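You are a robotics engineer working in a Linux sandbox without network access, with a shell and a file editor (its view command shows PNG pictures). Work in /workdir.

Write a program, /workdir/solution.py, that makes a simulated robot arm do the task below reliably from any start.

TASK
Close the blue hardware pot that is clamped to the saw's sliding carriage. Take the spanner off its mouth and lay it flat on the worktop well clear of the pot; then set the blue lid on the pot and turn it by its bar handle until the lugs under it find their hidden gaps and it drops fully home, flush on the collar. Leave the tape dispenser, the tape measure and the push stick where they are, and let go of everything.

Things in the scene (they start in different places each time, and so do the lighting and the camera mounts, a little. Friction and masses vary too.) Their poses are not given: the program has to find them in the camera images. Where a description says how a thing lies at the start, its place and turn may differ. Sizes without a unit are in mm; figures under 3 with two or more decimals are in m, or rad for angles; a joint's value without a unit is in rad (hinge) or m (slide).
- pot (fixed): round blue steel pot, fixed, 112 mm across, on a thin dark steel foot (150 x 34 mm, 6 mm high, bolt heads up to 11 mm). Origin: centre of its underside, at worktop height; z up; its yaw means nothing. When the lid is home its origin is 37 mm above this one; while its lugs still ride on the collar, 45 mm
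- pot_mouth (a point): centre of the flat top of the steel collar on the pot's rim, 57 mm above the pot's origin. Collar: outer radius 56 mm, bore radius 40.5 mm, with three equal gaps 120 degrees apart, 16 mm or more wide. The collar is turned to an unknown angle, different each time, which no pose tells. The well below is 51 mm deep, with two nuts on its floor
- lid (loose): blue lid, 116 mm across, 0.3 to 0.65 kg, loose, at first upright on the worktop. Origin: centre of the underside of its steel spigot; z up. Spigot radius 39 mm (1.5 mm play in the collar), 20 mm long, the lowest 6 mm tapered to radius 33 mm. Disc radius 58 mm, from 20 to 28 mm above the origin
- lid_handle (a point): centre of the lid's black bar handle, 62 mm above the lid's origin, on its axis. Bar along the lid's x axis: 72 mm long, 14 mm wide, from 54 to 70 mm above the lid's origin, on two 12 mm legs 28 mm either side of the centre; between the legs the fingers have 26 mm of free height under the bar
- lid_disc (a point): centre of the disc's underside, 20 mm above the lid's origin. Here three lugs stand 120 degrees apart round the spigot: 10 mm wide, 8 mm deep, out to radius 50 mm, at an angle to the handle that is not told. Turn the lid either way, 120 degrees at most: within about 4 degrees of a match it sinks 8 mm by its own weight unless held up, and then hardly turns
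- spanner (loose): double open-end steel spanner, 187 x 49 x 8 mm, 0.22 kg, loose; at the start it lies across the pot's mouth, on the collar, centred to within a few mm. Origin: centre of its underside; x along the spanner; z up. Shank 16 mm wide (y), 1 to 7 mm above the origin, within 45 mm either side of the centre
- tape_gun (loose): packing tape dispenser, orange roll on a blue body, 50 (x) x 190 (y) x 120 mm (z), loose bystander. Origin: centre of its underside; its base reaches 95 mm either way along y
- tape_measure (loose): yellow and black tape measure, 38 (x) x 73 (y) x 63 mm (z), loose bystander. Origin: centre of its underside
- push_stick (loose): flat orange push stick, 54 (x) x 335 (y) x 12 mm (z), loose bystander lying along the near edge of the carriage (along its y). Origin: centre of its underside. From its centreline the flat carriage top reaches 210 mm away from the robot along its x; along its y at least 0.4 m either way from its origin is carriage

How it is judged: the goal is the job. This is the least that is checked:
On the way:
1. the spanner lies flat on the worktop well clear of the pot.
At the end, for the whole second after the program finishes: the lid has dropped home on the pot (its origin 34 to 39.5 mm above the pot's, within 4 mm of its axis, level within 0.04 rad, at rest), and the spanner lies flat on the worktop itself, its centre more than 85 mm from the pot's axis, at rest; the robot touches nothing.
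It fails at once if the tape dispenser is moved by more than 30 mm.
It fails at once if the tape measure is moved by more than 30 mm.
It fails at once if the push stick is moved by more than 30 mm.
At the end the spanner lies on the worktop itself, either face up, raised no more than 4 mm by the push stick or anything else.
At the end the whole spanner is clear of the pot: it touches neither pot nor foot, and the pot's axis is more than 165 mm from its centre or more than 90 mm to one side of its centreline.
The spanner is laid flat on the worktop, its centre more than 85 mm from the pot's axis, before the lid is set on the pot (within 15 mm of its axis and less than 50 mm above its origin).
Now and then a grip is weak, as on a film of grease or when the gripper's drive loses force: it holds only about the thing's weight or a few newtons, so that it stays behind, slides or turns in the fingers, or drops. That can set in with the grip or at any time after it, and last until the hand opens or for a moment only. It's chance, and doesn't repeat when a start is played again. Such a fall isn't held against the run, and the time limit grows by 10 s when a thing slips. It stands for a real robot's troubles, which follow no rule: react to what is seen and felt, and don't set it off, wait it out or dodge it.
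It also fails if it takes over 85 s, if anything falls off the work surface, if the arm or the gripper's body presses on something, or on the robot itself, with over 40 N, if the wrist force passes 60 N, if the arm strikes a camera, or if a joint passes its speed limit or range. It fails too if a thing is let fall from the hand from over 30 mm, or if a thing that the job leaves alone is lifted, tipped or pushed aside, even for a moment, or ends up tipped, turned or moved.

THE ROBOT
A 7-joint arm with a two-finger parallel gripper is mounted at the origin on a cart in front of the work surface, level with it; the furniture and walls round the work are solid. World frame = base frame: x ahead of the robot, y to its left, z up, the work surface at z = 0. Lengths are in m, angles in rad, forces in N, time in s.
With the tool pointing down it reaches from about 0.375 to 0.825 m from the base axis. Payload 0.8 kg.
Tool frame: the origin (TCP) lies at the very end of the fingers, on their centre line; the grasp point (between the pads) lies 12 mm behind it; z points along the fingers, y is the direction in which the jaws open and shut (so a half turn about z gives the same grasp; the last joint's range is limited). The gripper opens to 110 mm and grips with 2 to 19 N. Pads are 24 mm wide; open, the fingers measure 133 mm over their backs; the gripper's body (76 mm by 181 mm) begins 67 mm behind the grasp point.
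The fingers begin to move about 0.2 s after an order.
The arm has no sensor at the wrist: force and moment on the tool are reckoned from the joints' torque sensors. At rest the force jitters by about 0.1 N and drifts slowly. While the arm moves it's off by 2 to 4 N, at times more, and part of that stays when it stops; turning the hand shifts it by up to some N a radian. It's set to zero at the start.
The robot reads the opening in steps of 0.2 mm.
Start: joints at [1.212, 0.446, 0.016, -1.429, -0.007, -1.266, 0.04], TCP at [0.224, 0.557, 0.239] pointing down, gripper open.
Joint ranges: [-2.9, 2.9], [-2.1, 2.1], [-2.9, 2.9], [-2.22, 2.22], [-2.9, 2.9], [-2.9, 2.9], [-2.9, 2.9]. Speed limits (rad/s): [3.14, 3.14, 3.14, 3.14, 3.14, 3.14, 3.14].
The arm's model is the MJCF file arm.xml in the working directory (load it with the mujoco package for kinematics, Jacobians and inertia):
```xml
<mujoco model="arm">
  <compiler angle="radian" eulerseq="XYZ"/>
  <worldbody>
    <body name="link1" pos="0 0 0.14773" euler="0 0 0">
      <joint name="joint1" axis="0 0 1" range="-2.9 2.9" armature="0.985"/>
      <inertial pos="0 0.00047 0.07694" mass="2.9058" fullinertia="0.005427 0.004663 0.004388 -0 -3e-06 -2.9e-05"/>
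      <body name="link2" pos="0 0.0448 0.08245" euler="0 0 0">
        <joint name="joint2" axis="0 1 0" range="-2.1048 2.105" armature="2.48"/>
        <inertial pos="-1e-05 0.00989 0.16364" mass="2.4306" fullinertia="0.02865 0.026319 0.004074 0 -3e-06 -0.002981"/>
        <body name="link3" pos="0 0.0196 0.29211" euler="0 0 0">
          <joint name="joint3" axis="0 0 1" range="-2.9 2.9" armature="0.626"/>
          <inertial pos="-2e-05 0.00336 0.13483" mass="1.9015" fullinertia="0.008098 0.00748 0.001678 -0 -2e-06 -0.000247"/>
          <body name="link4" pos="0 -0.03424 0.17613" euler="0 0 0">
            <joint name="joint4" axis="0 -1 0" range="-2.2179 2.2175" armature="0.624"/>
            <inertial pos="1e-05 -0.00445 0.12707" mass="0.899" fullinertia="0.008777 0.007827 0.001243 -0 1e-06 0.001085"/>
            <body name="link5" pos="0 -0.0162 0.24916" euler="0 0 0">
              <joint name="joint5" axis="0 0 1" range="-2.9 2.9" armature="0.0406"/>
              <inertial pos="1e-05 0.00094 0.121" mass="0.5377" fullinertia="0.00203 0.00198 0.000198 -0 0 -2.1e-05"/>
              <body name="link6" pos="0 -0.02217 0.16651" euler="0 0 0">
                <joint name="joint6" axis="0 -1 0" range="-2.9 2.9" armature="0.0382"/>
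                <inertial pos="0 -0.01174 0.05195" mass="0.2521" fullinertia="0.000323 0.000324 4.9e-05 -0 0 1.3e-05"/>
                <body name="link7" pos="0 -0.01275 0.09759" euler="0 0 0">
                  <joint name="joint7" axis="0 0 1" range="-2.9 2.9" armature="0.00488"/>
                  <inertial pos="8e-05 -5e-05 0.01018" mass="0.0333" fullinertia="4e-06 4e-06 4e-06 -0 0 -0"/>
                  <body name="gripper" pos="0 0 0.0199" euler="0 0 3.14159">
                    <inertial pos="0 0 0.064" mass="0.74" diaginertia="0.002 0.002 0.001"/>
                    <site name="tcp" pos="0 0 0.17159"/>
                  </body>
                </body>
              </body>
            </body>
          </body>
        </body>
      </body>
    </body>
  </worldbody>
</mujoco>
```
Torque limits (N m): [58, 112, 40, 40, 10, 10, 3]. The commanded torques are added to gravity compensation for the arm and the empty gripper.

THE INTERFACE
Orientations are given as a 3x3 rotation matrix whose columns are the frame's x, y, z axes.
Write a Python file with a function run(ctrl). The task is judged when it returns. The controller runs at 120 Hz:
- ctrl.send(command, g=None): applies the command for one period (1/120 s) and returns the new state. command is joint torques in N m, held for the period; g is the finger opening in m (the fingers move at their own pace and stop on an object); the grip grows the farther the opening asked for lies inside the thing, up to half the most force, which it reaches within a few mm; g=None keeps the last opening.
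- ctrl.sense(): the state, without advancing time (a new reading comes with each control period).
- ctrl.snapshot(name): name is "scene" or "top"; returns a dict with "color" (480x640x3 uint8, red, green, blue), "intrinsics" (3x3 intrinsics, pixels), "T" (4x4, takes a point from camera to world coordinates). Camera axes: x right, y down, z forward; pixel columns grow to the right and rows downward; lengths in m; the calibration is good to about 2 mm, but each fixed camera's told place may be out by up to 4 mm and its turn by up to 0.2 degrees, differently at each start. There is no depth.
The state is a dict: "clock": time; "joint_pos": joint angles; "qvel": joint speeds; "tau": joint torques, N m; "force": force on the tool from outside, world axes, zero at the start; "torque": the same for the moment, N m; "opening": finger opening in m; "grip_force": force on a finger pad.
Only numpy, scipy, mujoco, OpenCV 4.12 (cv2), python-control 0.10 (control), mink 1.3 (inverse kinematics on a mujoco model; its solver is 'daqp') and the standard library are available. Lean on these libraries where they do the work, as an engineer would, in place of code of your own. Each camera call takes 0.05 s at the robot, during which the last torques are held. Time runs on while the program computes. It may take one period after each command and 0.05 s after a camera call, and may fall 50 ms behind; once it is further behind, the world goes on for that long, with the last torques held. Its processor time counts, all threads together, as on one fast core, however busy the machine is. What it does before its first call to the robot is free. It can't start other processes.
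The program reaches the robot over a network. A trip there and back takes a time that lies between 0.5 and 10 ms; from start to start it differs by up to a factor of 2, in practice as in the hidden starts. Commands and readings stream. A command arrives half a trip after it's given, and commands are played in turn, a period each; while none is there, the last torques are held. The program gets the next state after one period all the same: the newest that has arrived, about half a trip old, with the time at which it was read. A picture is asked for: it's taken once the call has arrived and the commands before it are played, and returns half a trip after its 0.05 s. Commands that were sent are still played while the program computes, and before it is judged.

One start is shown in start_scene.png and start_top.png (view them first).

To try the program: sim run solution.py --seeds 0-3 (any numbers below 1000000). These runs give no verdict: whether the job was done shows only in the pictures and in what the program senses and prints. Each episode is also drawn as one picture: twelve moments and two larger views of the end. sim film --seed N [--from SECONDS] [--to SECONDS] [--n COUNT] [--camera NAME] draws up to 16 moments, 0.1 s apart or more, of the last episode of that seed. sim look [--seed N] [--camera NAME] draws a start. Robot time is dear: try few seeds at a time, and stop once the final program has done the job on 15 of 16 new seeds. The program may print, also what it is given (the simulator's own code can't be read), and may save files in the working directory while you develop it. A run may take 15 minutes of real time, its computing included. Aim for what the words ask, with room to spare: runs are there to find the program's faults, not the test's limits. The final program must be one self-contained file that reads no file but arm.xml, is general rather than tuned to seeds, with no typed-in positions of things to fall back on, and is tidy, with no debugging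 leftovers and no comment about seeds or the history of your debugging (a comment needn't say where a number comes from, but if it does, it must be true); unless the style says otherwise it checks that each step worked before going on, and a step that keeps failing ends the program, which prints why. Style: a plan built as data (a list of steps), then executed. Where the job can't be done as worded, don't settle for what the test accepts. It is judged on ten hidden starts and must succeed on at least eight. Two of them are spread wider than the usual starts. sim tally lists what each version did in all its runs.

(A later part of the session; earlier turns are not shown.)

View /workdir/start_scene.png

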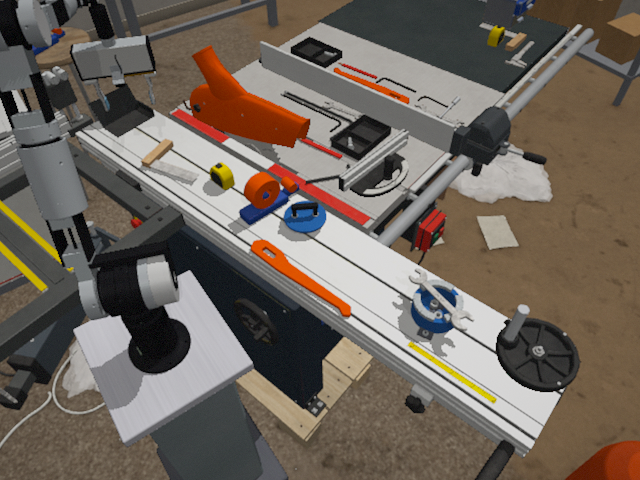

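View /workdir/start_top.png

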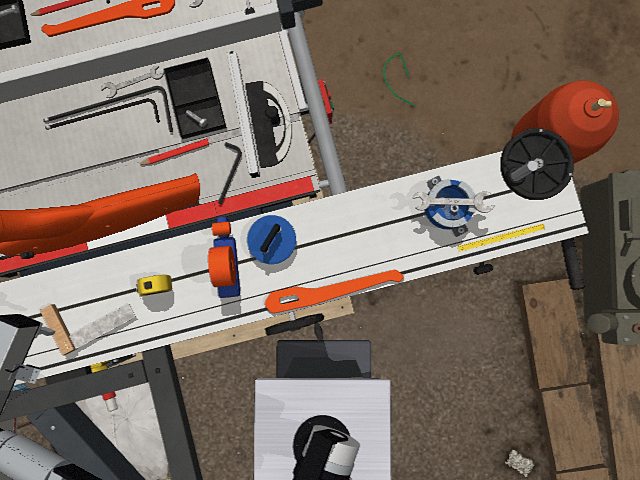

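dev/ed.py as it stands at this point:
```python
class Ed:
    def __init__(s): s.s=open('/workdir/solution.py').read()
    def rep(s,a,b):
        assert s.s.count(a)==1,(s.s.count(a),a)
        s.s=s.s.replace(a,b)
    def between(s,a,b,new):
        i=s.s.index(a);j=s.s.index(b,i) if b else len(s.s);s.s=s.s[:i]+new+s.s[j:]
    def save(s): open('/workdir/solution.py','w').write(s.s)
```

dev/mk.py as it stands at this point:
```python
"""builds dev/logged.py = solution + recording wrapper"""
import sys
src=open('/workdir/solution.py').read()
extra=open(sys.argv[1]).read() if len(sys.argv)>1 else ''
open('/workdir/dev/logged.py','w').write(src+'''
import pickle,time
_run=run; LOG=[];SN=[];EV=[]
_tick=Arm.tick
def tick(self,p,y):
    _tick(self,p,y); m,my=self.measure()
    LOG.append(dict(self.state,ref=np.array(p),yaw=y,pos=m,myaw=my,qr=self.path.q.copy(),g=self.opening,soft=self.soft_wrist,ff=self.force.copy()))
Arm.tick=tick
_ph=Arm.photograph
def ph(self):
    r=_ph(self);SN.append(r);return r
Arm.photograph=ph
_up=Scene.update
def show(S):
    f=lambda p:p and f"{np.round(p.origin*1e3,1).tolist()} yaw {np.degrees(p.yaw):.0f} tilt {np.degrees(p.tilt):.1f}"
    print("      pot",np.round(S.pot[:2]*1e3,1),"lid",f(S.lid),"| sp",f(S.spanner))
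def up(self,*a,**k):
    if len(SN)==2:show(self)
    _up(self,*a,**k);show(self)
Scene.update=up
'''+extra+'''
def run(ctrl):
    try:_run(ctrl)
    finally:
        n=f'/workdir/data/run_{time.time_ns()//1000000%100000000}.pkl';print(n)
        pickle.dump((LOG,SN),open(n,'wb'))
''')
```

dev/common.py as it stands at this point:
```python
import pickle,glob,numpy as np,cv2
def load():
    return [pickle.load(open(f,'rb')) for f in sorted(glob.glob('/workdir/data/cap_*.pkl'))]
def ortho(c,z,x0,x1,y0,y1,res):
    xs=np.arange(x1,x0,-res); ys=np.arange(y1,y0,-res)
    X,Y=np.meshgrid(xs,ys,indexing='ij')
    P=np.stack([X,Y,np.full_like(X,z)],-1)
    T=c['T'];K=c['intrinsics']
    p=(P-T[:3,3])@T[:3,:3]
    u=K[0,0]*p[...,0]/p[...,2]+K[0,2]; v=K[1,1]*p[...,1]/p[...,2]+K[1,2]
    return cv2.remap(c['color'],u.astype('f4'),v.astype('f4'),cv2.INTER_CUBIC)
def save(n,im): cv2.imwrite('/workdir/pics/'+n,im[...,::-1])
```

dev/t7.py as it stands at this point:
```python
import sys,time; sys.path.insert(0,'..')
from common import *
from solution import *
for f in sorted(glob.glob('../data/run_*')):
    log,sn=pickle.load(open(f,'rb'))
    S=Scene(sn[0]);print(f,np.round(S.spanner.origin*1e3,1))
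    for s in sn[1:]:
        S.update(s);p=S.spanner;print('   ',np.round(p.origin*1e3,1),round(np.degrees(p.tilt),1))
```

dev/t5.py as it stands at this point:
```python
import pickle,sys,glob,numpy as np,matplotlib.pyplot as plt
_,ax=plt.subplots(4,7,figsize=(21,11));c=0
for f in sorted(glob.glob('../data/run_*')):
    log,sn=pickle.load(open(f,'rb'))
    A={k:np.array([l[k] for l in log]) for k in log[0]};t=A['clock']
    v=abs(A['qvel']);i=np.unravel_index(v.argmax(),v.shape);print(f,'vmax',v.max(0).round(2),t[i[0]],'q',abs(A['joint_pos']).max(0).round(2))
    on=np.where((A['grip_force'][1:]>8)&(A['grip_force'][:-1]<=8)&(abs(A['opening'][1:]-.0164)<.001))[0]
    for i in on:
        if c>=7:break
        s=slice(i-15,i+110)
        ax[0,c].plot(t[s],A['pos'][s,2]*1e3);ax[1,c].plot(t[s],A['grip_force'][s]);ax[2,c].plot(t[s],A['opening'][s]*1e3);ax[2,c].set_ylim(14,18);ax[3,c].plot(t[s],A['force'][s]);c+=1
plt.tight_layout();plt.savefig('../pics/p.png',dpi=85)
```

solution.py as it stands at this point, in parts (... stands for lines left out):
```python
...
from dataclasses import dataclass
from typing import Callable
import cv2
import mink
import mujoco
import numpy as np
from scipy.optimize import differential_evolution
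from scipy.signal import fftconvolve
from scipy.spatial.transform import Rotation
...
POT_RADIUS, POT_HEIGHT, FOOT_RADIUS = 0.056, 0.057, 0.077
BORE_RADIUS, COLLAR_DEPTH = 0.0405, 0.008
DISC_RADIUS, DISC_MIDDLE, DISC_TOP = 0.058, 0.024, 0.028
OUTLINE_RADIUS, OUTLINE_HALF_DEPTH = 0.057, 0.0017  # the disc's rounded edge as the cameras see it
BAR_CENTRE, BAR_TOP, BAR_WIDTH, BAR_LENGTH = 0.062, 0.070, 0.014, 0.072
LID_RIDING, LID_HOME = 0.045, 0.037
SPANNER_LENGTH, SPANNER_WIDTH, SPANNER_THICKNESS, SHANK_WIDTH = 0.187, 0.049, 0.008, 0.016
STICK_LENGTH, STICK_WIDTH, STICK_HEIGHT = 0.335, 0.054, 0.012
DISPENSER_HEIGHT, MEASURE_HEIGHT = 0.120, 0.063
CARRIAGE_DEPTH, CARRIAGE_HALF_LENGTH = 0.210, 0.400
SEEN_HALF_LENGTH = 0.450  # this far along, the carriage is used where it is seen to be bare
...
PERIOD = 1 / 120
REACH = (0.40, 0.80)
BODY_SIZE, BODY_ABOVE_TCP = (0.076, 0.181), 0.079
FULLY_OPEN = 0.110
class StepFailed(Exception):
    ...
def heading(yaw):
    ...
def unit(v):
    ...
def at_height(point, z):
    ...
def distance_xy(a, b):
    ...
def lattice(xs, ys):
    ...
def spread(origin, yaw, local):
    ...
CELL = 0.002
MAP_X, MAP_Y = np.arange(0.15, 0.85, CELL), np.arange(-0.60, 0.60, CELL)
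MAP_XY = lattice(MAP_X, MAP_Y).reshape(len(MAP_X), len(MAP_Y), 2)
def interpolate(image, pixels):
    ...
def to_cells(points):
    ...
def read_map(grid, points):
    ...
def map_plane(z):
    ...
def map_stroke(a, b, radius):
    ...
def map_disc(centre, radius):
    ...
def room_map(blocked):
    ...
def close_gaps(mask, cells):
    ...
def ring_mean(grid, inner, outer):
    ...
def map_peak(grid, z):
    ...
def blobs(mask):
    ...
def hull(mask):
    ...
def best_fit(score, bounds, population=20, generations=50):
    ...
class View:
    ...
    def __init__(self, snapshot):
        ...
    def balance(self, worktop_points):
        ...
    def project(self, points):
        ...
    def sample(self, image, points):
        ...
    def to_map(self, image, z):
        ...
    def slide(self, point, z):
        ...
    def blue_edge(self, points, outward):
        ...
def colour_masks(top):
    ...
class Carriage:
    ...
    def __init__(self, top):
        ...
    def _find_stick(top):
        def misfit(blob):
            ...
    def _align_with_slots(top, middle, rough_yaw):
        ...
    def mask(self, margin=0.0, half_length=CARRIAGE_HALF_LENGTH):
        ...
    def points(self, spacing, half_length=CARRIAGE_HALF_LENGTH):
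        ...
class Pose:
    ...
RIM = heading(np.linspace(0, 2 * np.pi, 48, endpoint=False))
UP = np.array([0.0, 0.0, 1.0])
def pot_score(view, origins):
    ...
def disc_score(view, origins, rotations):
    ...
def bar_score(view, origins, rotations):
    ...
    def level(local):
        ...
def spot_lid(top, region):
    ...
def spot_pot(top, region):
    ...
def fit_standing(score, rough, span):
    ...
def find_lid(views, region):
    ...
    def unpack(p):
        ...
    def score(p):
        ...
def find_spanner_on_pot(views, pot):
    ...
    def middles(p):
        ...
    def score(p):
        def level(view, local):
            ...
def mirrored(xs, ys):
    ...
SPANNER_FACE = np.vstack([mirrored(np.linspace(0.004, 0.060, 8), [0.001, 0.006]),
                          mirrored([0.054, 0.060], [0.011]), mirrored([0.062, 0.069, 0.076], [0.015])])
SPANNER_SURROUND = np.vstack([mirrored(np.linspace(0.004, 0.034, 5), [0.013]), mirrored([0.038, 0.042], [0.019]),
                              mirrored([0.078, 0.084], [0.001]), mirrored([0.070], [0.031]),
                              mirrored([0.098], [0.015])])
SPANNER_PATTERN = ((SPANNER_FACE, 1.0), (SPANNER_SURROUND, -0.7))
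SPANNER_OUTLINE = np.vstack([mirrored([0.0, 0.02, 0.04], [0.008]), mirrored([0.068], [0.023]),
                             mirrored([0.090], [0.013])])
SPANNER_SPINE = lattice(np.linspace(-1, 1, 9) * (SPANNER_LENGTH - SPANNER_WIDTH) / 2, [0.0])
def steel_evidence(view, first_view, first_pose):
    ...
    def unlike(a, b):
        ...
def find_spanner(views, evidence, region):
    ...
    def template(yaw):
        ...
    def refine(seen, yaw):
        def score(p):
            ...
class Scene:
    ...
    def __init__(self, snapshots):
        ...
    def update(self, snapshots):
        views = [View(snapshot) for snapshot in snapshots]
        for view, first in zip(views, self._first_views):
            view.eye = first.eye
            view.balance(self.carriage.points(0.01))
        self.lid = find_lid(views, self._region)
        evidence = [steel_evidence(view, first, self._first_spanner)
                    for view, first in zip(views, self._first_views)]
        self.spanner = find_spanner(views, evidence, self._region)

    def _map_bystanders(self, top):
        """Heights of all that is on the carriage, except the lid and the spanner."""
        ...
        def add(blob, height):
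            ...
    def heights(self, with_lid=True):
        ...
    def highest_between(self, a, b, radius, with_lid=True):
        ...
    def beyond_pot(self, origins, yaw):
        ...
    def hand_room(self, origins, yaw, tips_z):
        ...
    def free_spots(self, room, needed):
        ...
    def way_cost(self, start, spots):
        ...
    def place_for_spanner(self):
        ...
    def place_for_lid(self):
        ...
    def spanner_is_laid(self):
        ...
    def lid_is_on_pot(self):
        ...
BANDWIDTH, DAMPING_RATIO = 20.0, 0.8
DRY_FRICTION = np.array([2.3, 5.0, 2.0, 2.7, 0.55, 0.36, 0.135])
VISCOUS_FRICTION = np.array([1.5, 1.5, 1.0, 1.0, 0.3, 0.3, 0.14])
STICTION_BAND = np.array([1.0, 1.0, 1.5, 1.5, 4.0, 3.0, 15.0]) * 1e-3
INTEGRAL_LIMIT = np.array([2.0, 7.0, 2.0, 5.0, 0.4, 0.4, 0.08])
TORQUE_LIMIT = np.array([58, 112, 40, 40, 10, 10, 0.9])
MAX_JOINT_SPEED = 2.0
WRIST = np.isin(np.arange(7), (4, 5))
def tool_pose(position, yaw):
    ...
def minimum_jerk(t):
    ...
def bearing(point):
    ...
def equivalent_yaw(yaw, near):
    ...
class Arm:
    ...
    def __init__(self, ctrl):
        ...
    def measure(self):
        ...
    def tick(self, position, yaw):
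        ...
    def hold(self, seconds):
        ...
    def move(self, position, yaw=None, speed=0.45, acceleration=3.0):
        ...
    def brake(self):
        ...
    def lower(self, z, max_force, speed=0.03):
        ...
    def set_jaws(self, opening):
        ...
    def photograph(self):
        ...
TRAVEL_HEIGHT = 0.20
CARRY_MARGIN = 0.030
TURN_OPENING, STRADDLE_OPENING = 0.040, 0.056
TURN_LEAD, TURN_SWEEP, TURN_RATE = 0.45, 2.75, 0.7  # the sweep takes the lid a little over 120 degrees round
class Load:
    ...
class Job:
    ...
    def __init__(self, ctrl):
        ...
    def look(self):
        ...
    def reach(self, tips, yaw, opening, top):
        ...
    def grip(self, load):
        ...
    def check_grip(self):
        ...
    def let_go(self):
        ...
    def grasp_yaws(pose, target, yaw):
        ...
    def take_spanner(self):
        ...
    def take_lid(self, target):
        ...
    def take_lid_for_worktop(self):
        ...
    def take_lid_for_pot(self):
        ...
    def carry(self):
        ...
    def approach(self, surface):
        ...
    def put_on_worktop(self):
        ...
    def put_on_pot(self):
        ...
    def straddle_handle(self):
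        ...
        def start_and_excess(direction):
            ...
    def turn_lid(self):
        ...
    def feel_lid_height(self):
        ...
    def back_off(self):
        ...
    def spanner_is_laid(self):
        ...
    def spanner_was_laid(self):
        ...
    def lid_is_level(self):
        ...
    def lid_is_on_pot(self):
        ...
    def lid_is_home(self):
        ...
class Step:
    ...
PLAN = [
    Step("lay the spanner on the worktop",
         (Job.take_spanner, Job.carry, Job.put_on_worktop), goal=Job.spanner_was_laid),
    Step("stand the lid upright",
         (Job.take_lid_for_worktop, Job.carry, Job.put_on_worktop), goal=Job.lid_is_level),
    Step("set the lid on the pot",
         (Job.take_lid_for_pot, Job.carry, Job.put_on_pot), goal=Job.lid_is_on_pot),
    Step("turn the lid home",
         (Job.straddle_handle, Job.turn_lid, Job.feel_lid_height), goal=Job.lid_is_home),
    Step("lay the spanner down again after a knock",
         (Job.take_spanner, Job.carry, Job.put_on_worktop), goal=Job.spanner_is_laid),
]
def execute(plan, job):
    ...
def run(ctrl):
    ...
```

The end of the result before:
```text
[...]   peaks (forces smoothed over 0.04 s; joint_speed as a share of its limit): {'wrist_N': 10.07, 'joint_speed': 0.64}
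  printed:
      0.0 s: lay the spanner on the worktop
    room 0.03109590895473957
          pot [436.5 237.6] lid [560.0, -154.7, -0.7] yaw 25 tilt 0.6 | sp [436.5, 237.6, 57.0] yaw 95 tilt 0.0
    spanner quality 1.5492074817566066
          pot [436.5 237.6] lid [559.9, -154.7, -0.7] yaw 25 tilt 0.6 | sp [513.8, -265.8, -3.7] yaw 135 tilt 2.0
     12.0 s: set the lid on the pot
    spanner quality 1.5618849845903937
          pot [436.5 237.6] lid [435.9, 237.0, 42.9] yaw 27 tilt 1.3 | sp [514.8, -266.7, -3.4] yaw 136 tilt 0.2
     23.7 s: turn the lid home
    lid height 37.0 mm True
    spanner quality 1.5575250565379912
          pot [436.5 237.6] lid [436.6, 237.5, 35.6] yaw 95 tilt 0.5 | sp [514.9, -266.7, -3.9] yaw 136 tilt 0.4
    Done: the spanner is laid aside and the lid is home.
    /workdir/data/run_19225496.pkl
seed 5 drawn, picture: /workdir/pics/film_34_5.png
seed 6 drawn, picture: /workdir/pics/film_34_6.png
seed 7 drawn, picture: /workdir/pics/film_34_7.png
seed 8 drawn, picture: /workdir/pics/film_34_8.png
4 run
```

```bash
cd /workdir/dev; python - <<'E'
from ed import Ed
e=Ed()
e.rep('''        self.spanner = find_spanner(views, evidence, self._region)
''','''        self.spanner = find_spanner(views, evidence, self._region)
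        if self.spanner is not None and np.linalg.norm(self.spanner.origin - self._first_spanner.origin) < 0.012:
            self.spanner = find_spanner_on_pot(views, self.pot)
''')
e.save()
E
echo "PLAN=[Step(s.name,tuple(carry if a is _carry else a for a in s.actions),s.goal) for s in PLAN]" >> drop.py; cd ..; python dev/mk.py dev/drop.py; sim run dev/logged.py --seeds 5-8
```

```text
seed 5: ran (31.28 s, 1.96 s of it while the program computed)
  peaks (forces smoothed over 0.04 s; joint_speed as a share of its limit): {'wrist_N': 7.54, 'joint_speed': 0.65}
  printed:
      0.0 s: lay the spanner on the worktop
    room 0.032091785222291946
       TEST DROP spanner 0.44
      5.8 s: the spanner slipped out of the fingers
          pot [477.1  48.3] lid [517.0, -99.6, -1.6] yaw 22 tilt 0.7 | sp [478.0, 47.3, 57.0] yaw 40 tilt 0.0
    spanner quality 1.2881773298458747
          pot [477.1  48.3] lid [515.4, -100.5, -1.3] yaw 25 tilt 0.3 | sp [542.7, -251.0, -1.2] yaw 126 tilt 0.1
      9.0 s: set the lid on the pot
       TEST DROP lid 0.81
     15.7 s: the lid slipped out of the fingers
    spanner quality 1.3280068158829943
          pot [477.1  48.3] lid [477.7, 47.6, 43.4] yaw 36 tilt 0.4 | sp [542.7, -251.1, -1.0] yaw 126 tilt 0.2
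     18.2 s: turn the lid home
    lid height 37.0 mm True
    spanner quality 1.323214977611744
          pot [477.1  48.3] lid [477.9, 47.5, 36.1] yaw 63 tilt 1.1 | sp [543.2, -252.4, -1.2] yaw 126 tilt 0.2
    Done: the spanner is laid aside and the lid is home.
    /workdir/data/run_19359373.pkl
seed 6: ran (20.88 s, 1.09 s of it while the program computed)
  peaks (forces smoothed over 0.04 s; joint_speed as a share of its limit): {'wrist_N': 6.13, 'joint_speed': 0.65}
  printed:
      0.0 s: lay the spanner on the worktop
    room 0.028837189078330994
       TEST DROP spanner 0.39
      6.2 s: the spanner slipped out of the fingers
          pot [ 563.4 -299.1] lid [363.8, 249.3, 0.9] yaw 150 tilt 1.1 | sp [564.7, -302.5, 57.0] yaw 22 tilt 0.0
    spanner quality 1.3055175737285418
          pot [ 563.4 -299.1] lid [364.0, 249.2, 0.9] yaw 150 tilt 1.5 | sp [514.0, -179.1, -6.0] yaw 33 tilt 1.3
      9.3 s: set the lid on the pot
       TEST DROP lid 0.64
     16.3 s: the lid slipped out of the fingers
    Stopped: the lid is not in sight on the carriage.
    /workdir/data/run_19345188.pkl
seed 7: ran (13.38 s, 1.04 s of it while the program computed)
  peaks (forces smoothed over 0.04 s; joint_speed as a share of its limit): {'wrist_N': 46.46, 'joint_speed': 0.65}
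  printed:
      0.0 s: lay the spanner on the worktop
    room 0.033013418316841125
       TEST DROP spanner 0.17
      6.2 s: the spanner slipped out of the fingers
          pot [ 558.9 -201.3] lid [494.5, -73.1, -0.9] yaw 133 tilt 0.9 | sp [558.9, -204.1, 57.0] yaw 181 tilt 0.0
    spanner quality 1.2873866568002612
          pot [ 558.9 -201.3] lid [494.1, -72.8, -0.9] yaw 140 tilt 0.7 | sp [539.2, -136.7, 10.0] yaw 24 tilt 4.2
      8.7 s: lay the spanner on the worktop
    room 0.03262923285365105
     11.9 s: the arm ran into something
    Stopped: the arm ran into something.
    /workdir/data/run_19319683.pkl
seed 8: ran (16.22 s, 3.36 s of it while the program computed)
  peaks (forces smoothed over 0.04 s; joint_speed as a share of its limit): {'wrist_N': 3.66, 'joint_speed': 0.64}
  printed:
      0.0 s: lay the spanner on the worktop
    room 0.03109590895473957
       TEST DROP spanner 0.23
      6.4 s: the spanner slipped out of the fingers
          pot [436.5 237.6] lid [560.0, -154.7, -0.7] yaw 25 tilt 0.6 | sp [436.5, 237.6, 57.0] yaw 95 tilt 0.0
    spanner quality 1.382459602394444
          pot [436.5 237.6] lid [559.9, -154.8, -0.7] yaw 25 tilt 0.7 | sp [414.4, 96.1, 5.4] yaw 168 tilt 1.3
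      9.6 s: lay the spanner on the worktop
      9.6 s: the spanner lies where the gripper cannot get at it
    spanner quality 1.3846420885192818
          pot [436.5 237.6] lid [559.9, -154.7, -0.7] yaw 25 tilt 0.6 | sp [414.3, 95.8, 5.9] yaw 168 tilt 0.8
     10.6 s: lay the spanner on the worktop
     10.6 s: the spanner lies where the gripper cannot get at it
    spanner quality 1.3836589651900788
          pot [436.5 237.6] lid [559.8, -154.7, -0.7] yaw 25 tilt 0.5 | sp [414.3, 95.6, 6.0] yaw 168 tilt 1.7
     11.5 s: lay the spanner on the worktop
     11.5 s: the spanner lies where the gripper cannot get at it
    spanner quality 1.3933591633045386
          pot [436.5 237.6] lid [560.0, -154.8, -0.9] yaw 25 tilt 0.6 | sp [414.3, 96.0, 5.5] yaw 168 tilt 1.4
     12.5 s: lay the spanner on the worktop
     12.5 s: the spanner lies where the gripper cannot get at it
    spanner quality 1.3807847973021283
          pot [436.5 237.6] lid [559.9, -154.8, -0.7] yaw 25 tilt 0.8 | sp [414.0, 94.7, 7.1] yaw 170 tilt 3.1
     13.3 s: lay the spanner on the worktop
     13.3 s: the spanner lies where the gripper cannot get at it
    spanner quality 1.383495185666073
          pot [436.5 237.6] lid [559.9, -154.8, -0.7] yaw 25 tilt 0.6 | sp [414.5, 95.9, 5.6] yaw 168 tilt 1.3
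    Stopped: could not lay the spanner on the worktop in 6 tries.
    /workdir/data/run_19342338.pkl
seed 5 drawn, picture: /workdir/pics/film_38_5.png
seed 6 drawn, picture: /workdir/pics/film_38_6.png
seed 7 drawn, picture: /workdir/pics/film_38_7.png
seed 8 drawn, picture: /workdir/pics/film_38_8.png
4 run
```

```bash
cd /workdir; sim film --seed 6 --from 14.0 --to 16.4 --n 12; sim film --seed 7 --from 10.6 --to 13.3 --n 12; cd dev; python -c "
from common import *
rows=[]
for n in('19345188','19319683','19342338'):
    log,sn=pickle.load(open(f'../data/run_{n}.pkl','rb'))
    rows.append(np.hstack([cv2.resize(sn[-1][0]['color'][130:370,120:540],None,fx=2,fy=2,interpolation=cv2.INTER_CUBIC),cv2.resize(sn[-1][1]['color'][140:380,140:560],None,fx=2,fy=2,interpolation=cv2.INTER_CUBIC)]))
save('z.png',np.vstack(rows))"
```

View /workdir/pics/z.png

```text
picture: /workdir/pics/part_0_6.png
picture: /workdir/pics/part_1_7.png
```

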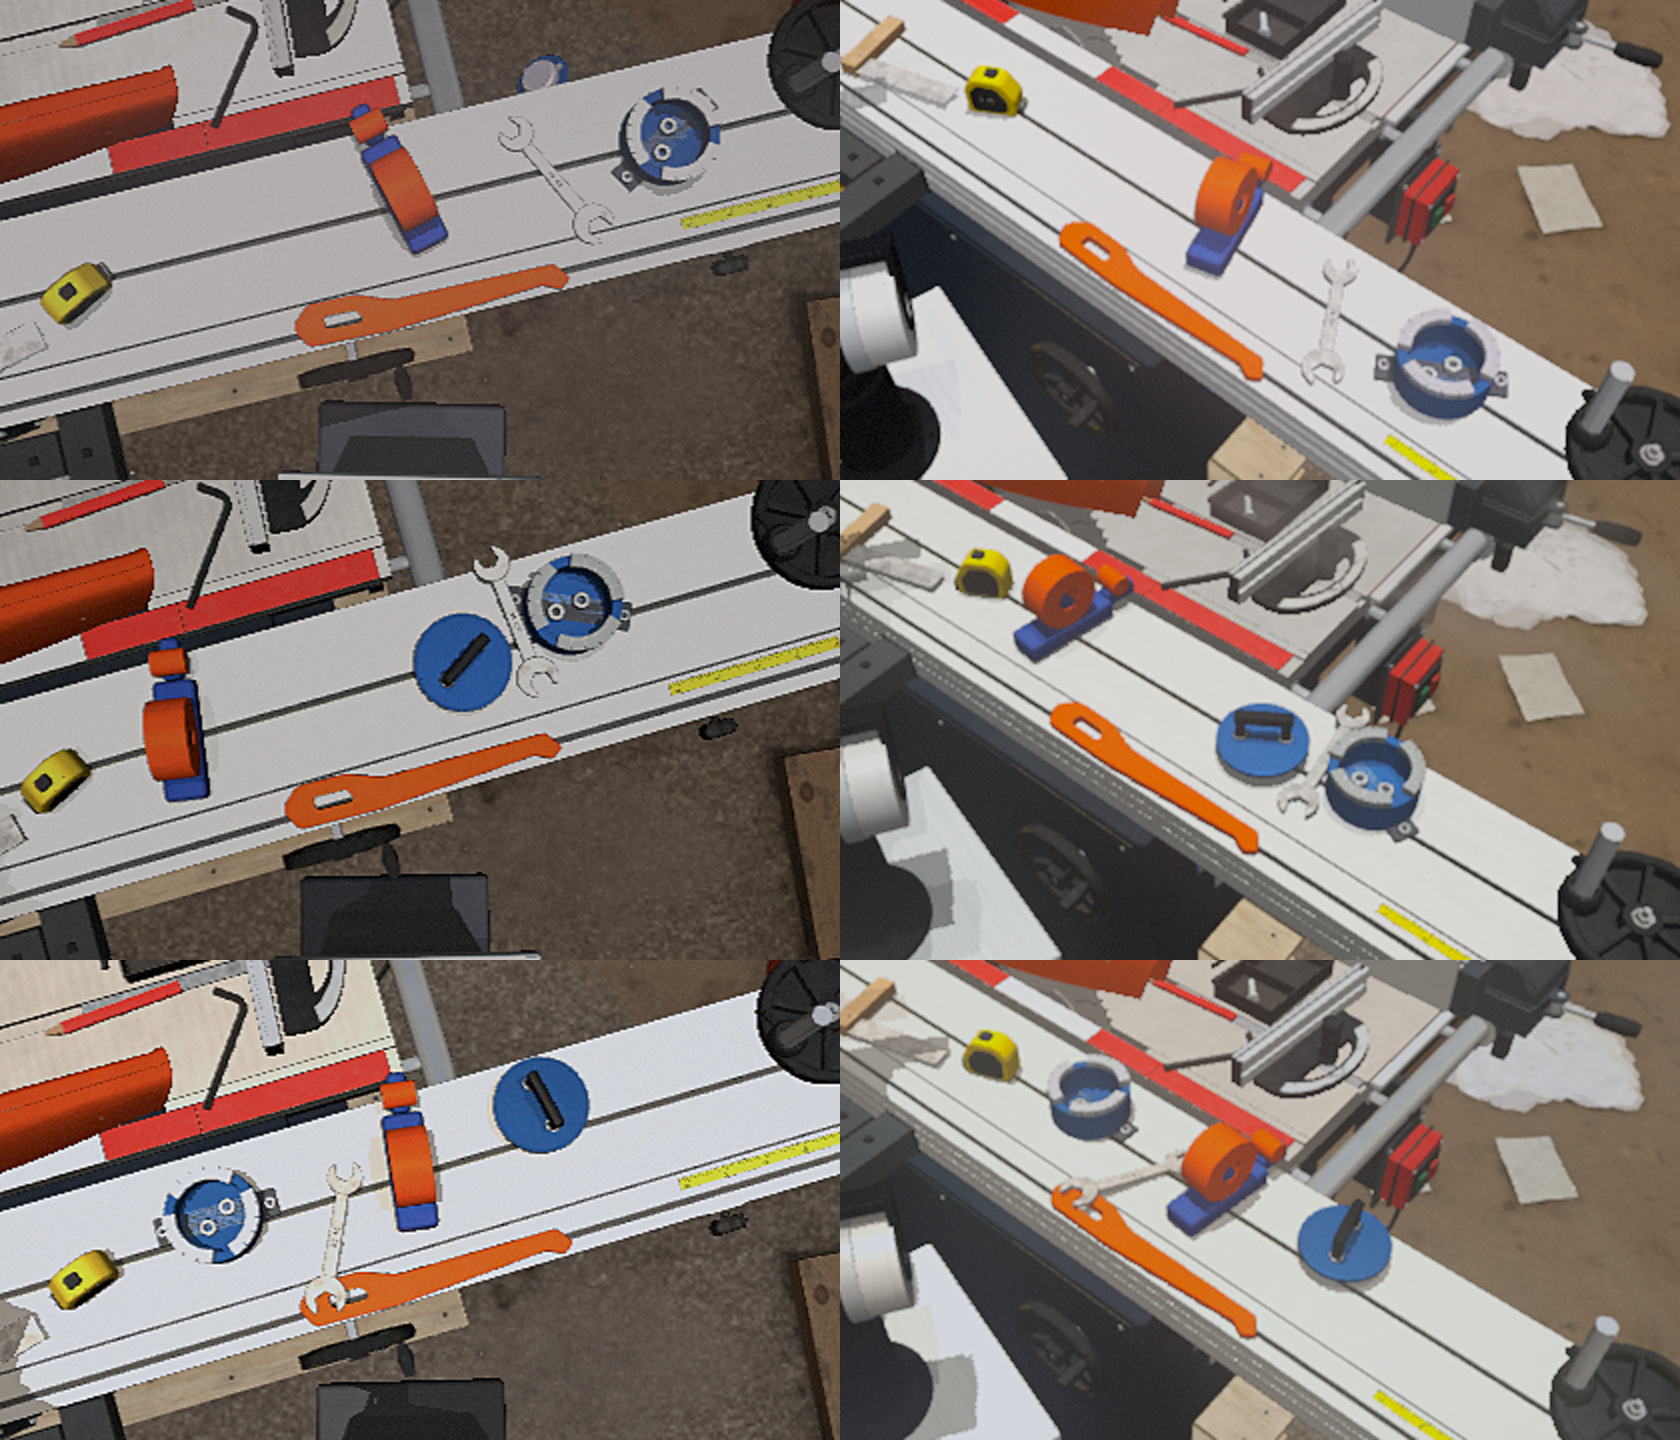

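View /workdir/pics/part_0_6.png

```bash
cd /workdir/dev; cat > t8.py <<'E'
import pickle,sys,glob,numpy as np,matplotlib.pyplot as plt
fs=sorted(glob.glob('../data/run_*'));R=[]
for f in fs:
    log,sn=pickle.load(open(f,'rb'))
    A={k:np.array([l[k] for l in log]) for k in log[0]}
    on=np.where(np.diff(A['soft'].astype(int))>0)[0];off=np.where(np.diff(A['soft'].astype(int))<0)[0]
    if len(on)>=2 and len(off)>=2:R.append((A,on[-2:],off[-2:]))
R=R[-8:]
_,ax=plt.subplots(6,len(R),figsize=(22,13))
for c,(A,on,off) in enumerate(R):
    t=A['clock'];s=slice(on[0]-60,off[0])
    ax[0,c].plot(t[s],A['pos'][s,2]*1e3-48);ax[1,c].plot(t[s],(A['pos']-A['ref'])[s]*1e3);ax[2,c].plot(t[s],A['ff'][s]-A['ff'][s.start])
    s=slice(on[1],off[1])
    ax[3,c].plot(t[s],(A['pos']-A['ref'])[s]*1e3);ax[4,c].plot(t[s],A['grip_force'][s]);ax[5,c].plot(t[s],(A['qr']-A['joint_pos'])[s,6])
for a in ax.flat:a.grid()
plt.tight_layout();plt.savefig('../pics/p.png',dpi=85)
E
python t8.py
```

View /workdir/pics/p.png

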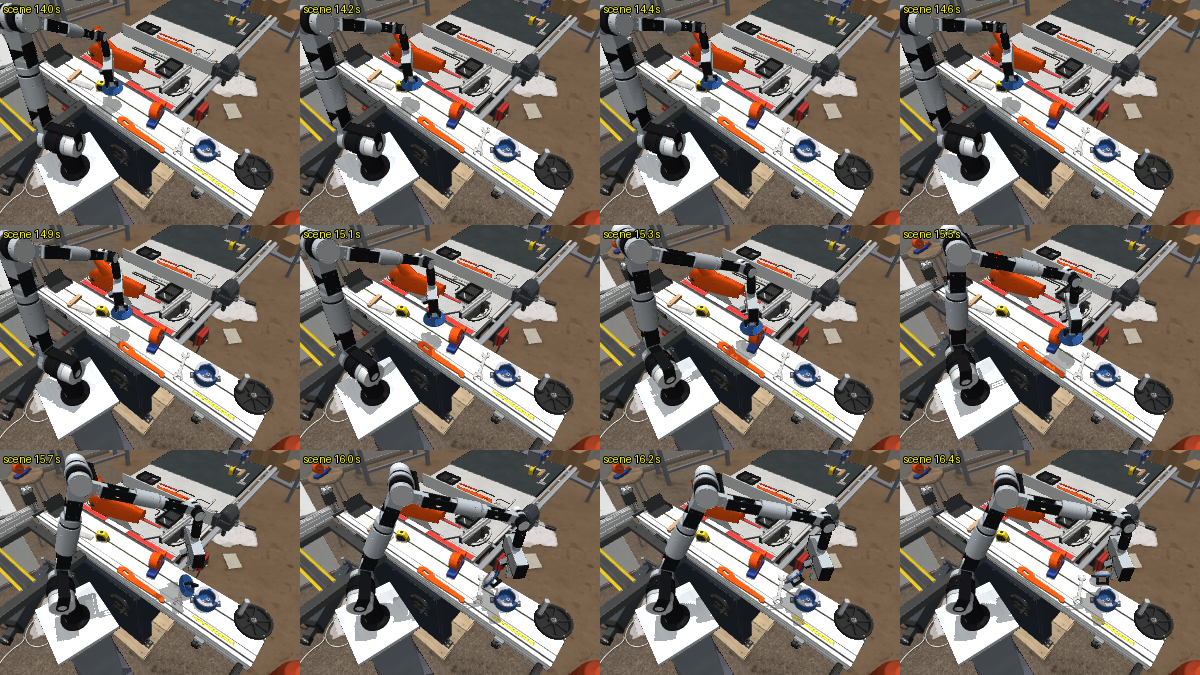

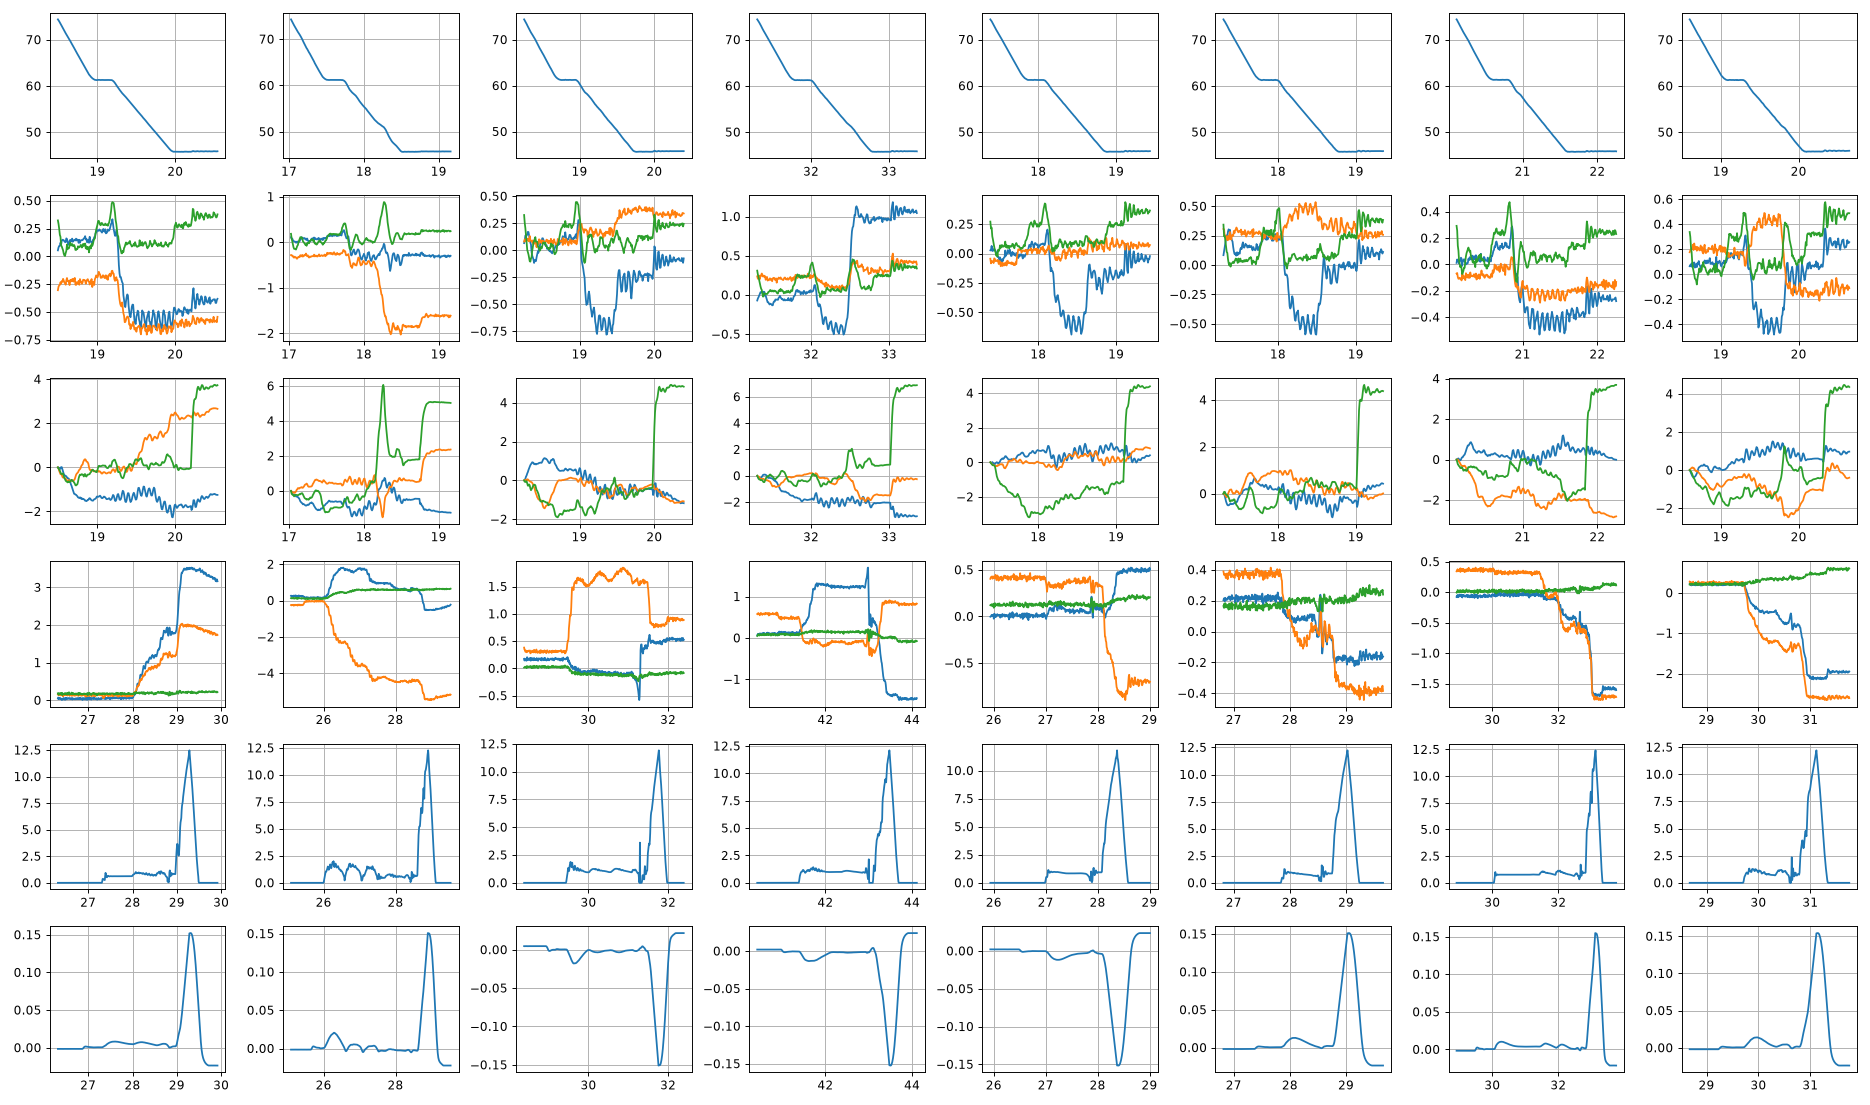

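```bash
cd /workdir/dev; cat > t9.py <<'E'
import sys; sys.path.insert(0,'..')
from common import *
from solution import *
import matplotlib.pyplot as plt
D=load();_,ax=plt.subplots(2,5,figsize=(18,10))
for c,k in enumerate((1,5,6,9,16)):
    S=Scene([D[k]['top'],D[k]['scene']]);H=np.zeros(MAP_XY.shape[:2])
    ms=[]
    for v in S._first_views:
        h,s,val=cv2.split(cv2.cvtColor(v.pixels,cv2.COLOR_RGB2HSV));ms.append(close_gaps(((s>125)&(h<18)&(h>2))|(v.blue>.3),3).astype('f4'))
    for z in np.arange(0,.14,.004):
        H[np.all([v.to_map(m,z)>.5 for v,m in zip(S._first_views,ms)],axis=0)]=z
    g=(S.heights()>.1)&S.carriage.mask(-.02);r,q=np.argwhere(g).mean(0).astype(int)
    sl=np.s_[r-60:r+60,q-40:q+40];v=S._first_views[0]
    plt.colorbar(ax[0,c].imshow(H[sl]*1e3,cmap='nipy_spectral',vmax=140));ax[1,c].imshow(v.to_map(v.pixels,0.03)[sl])
plt.tight_layout();plt.savefig('../pics/p.png',dpi=80)
E
python t9.py
```

View /workdir/pics/p.png

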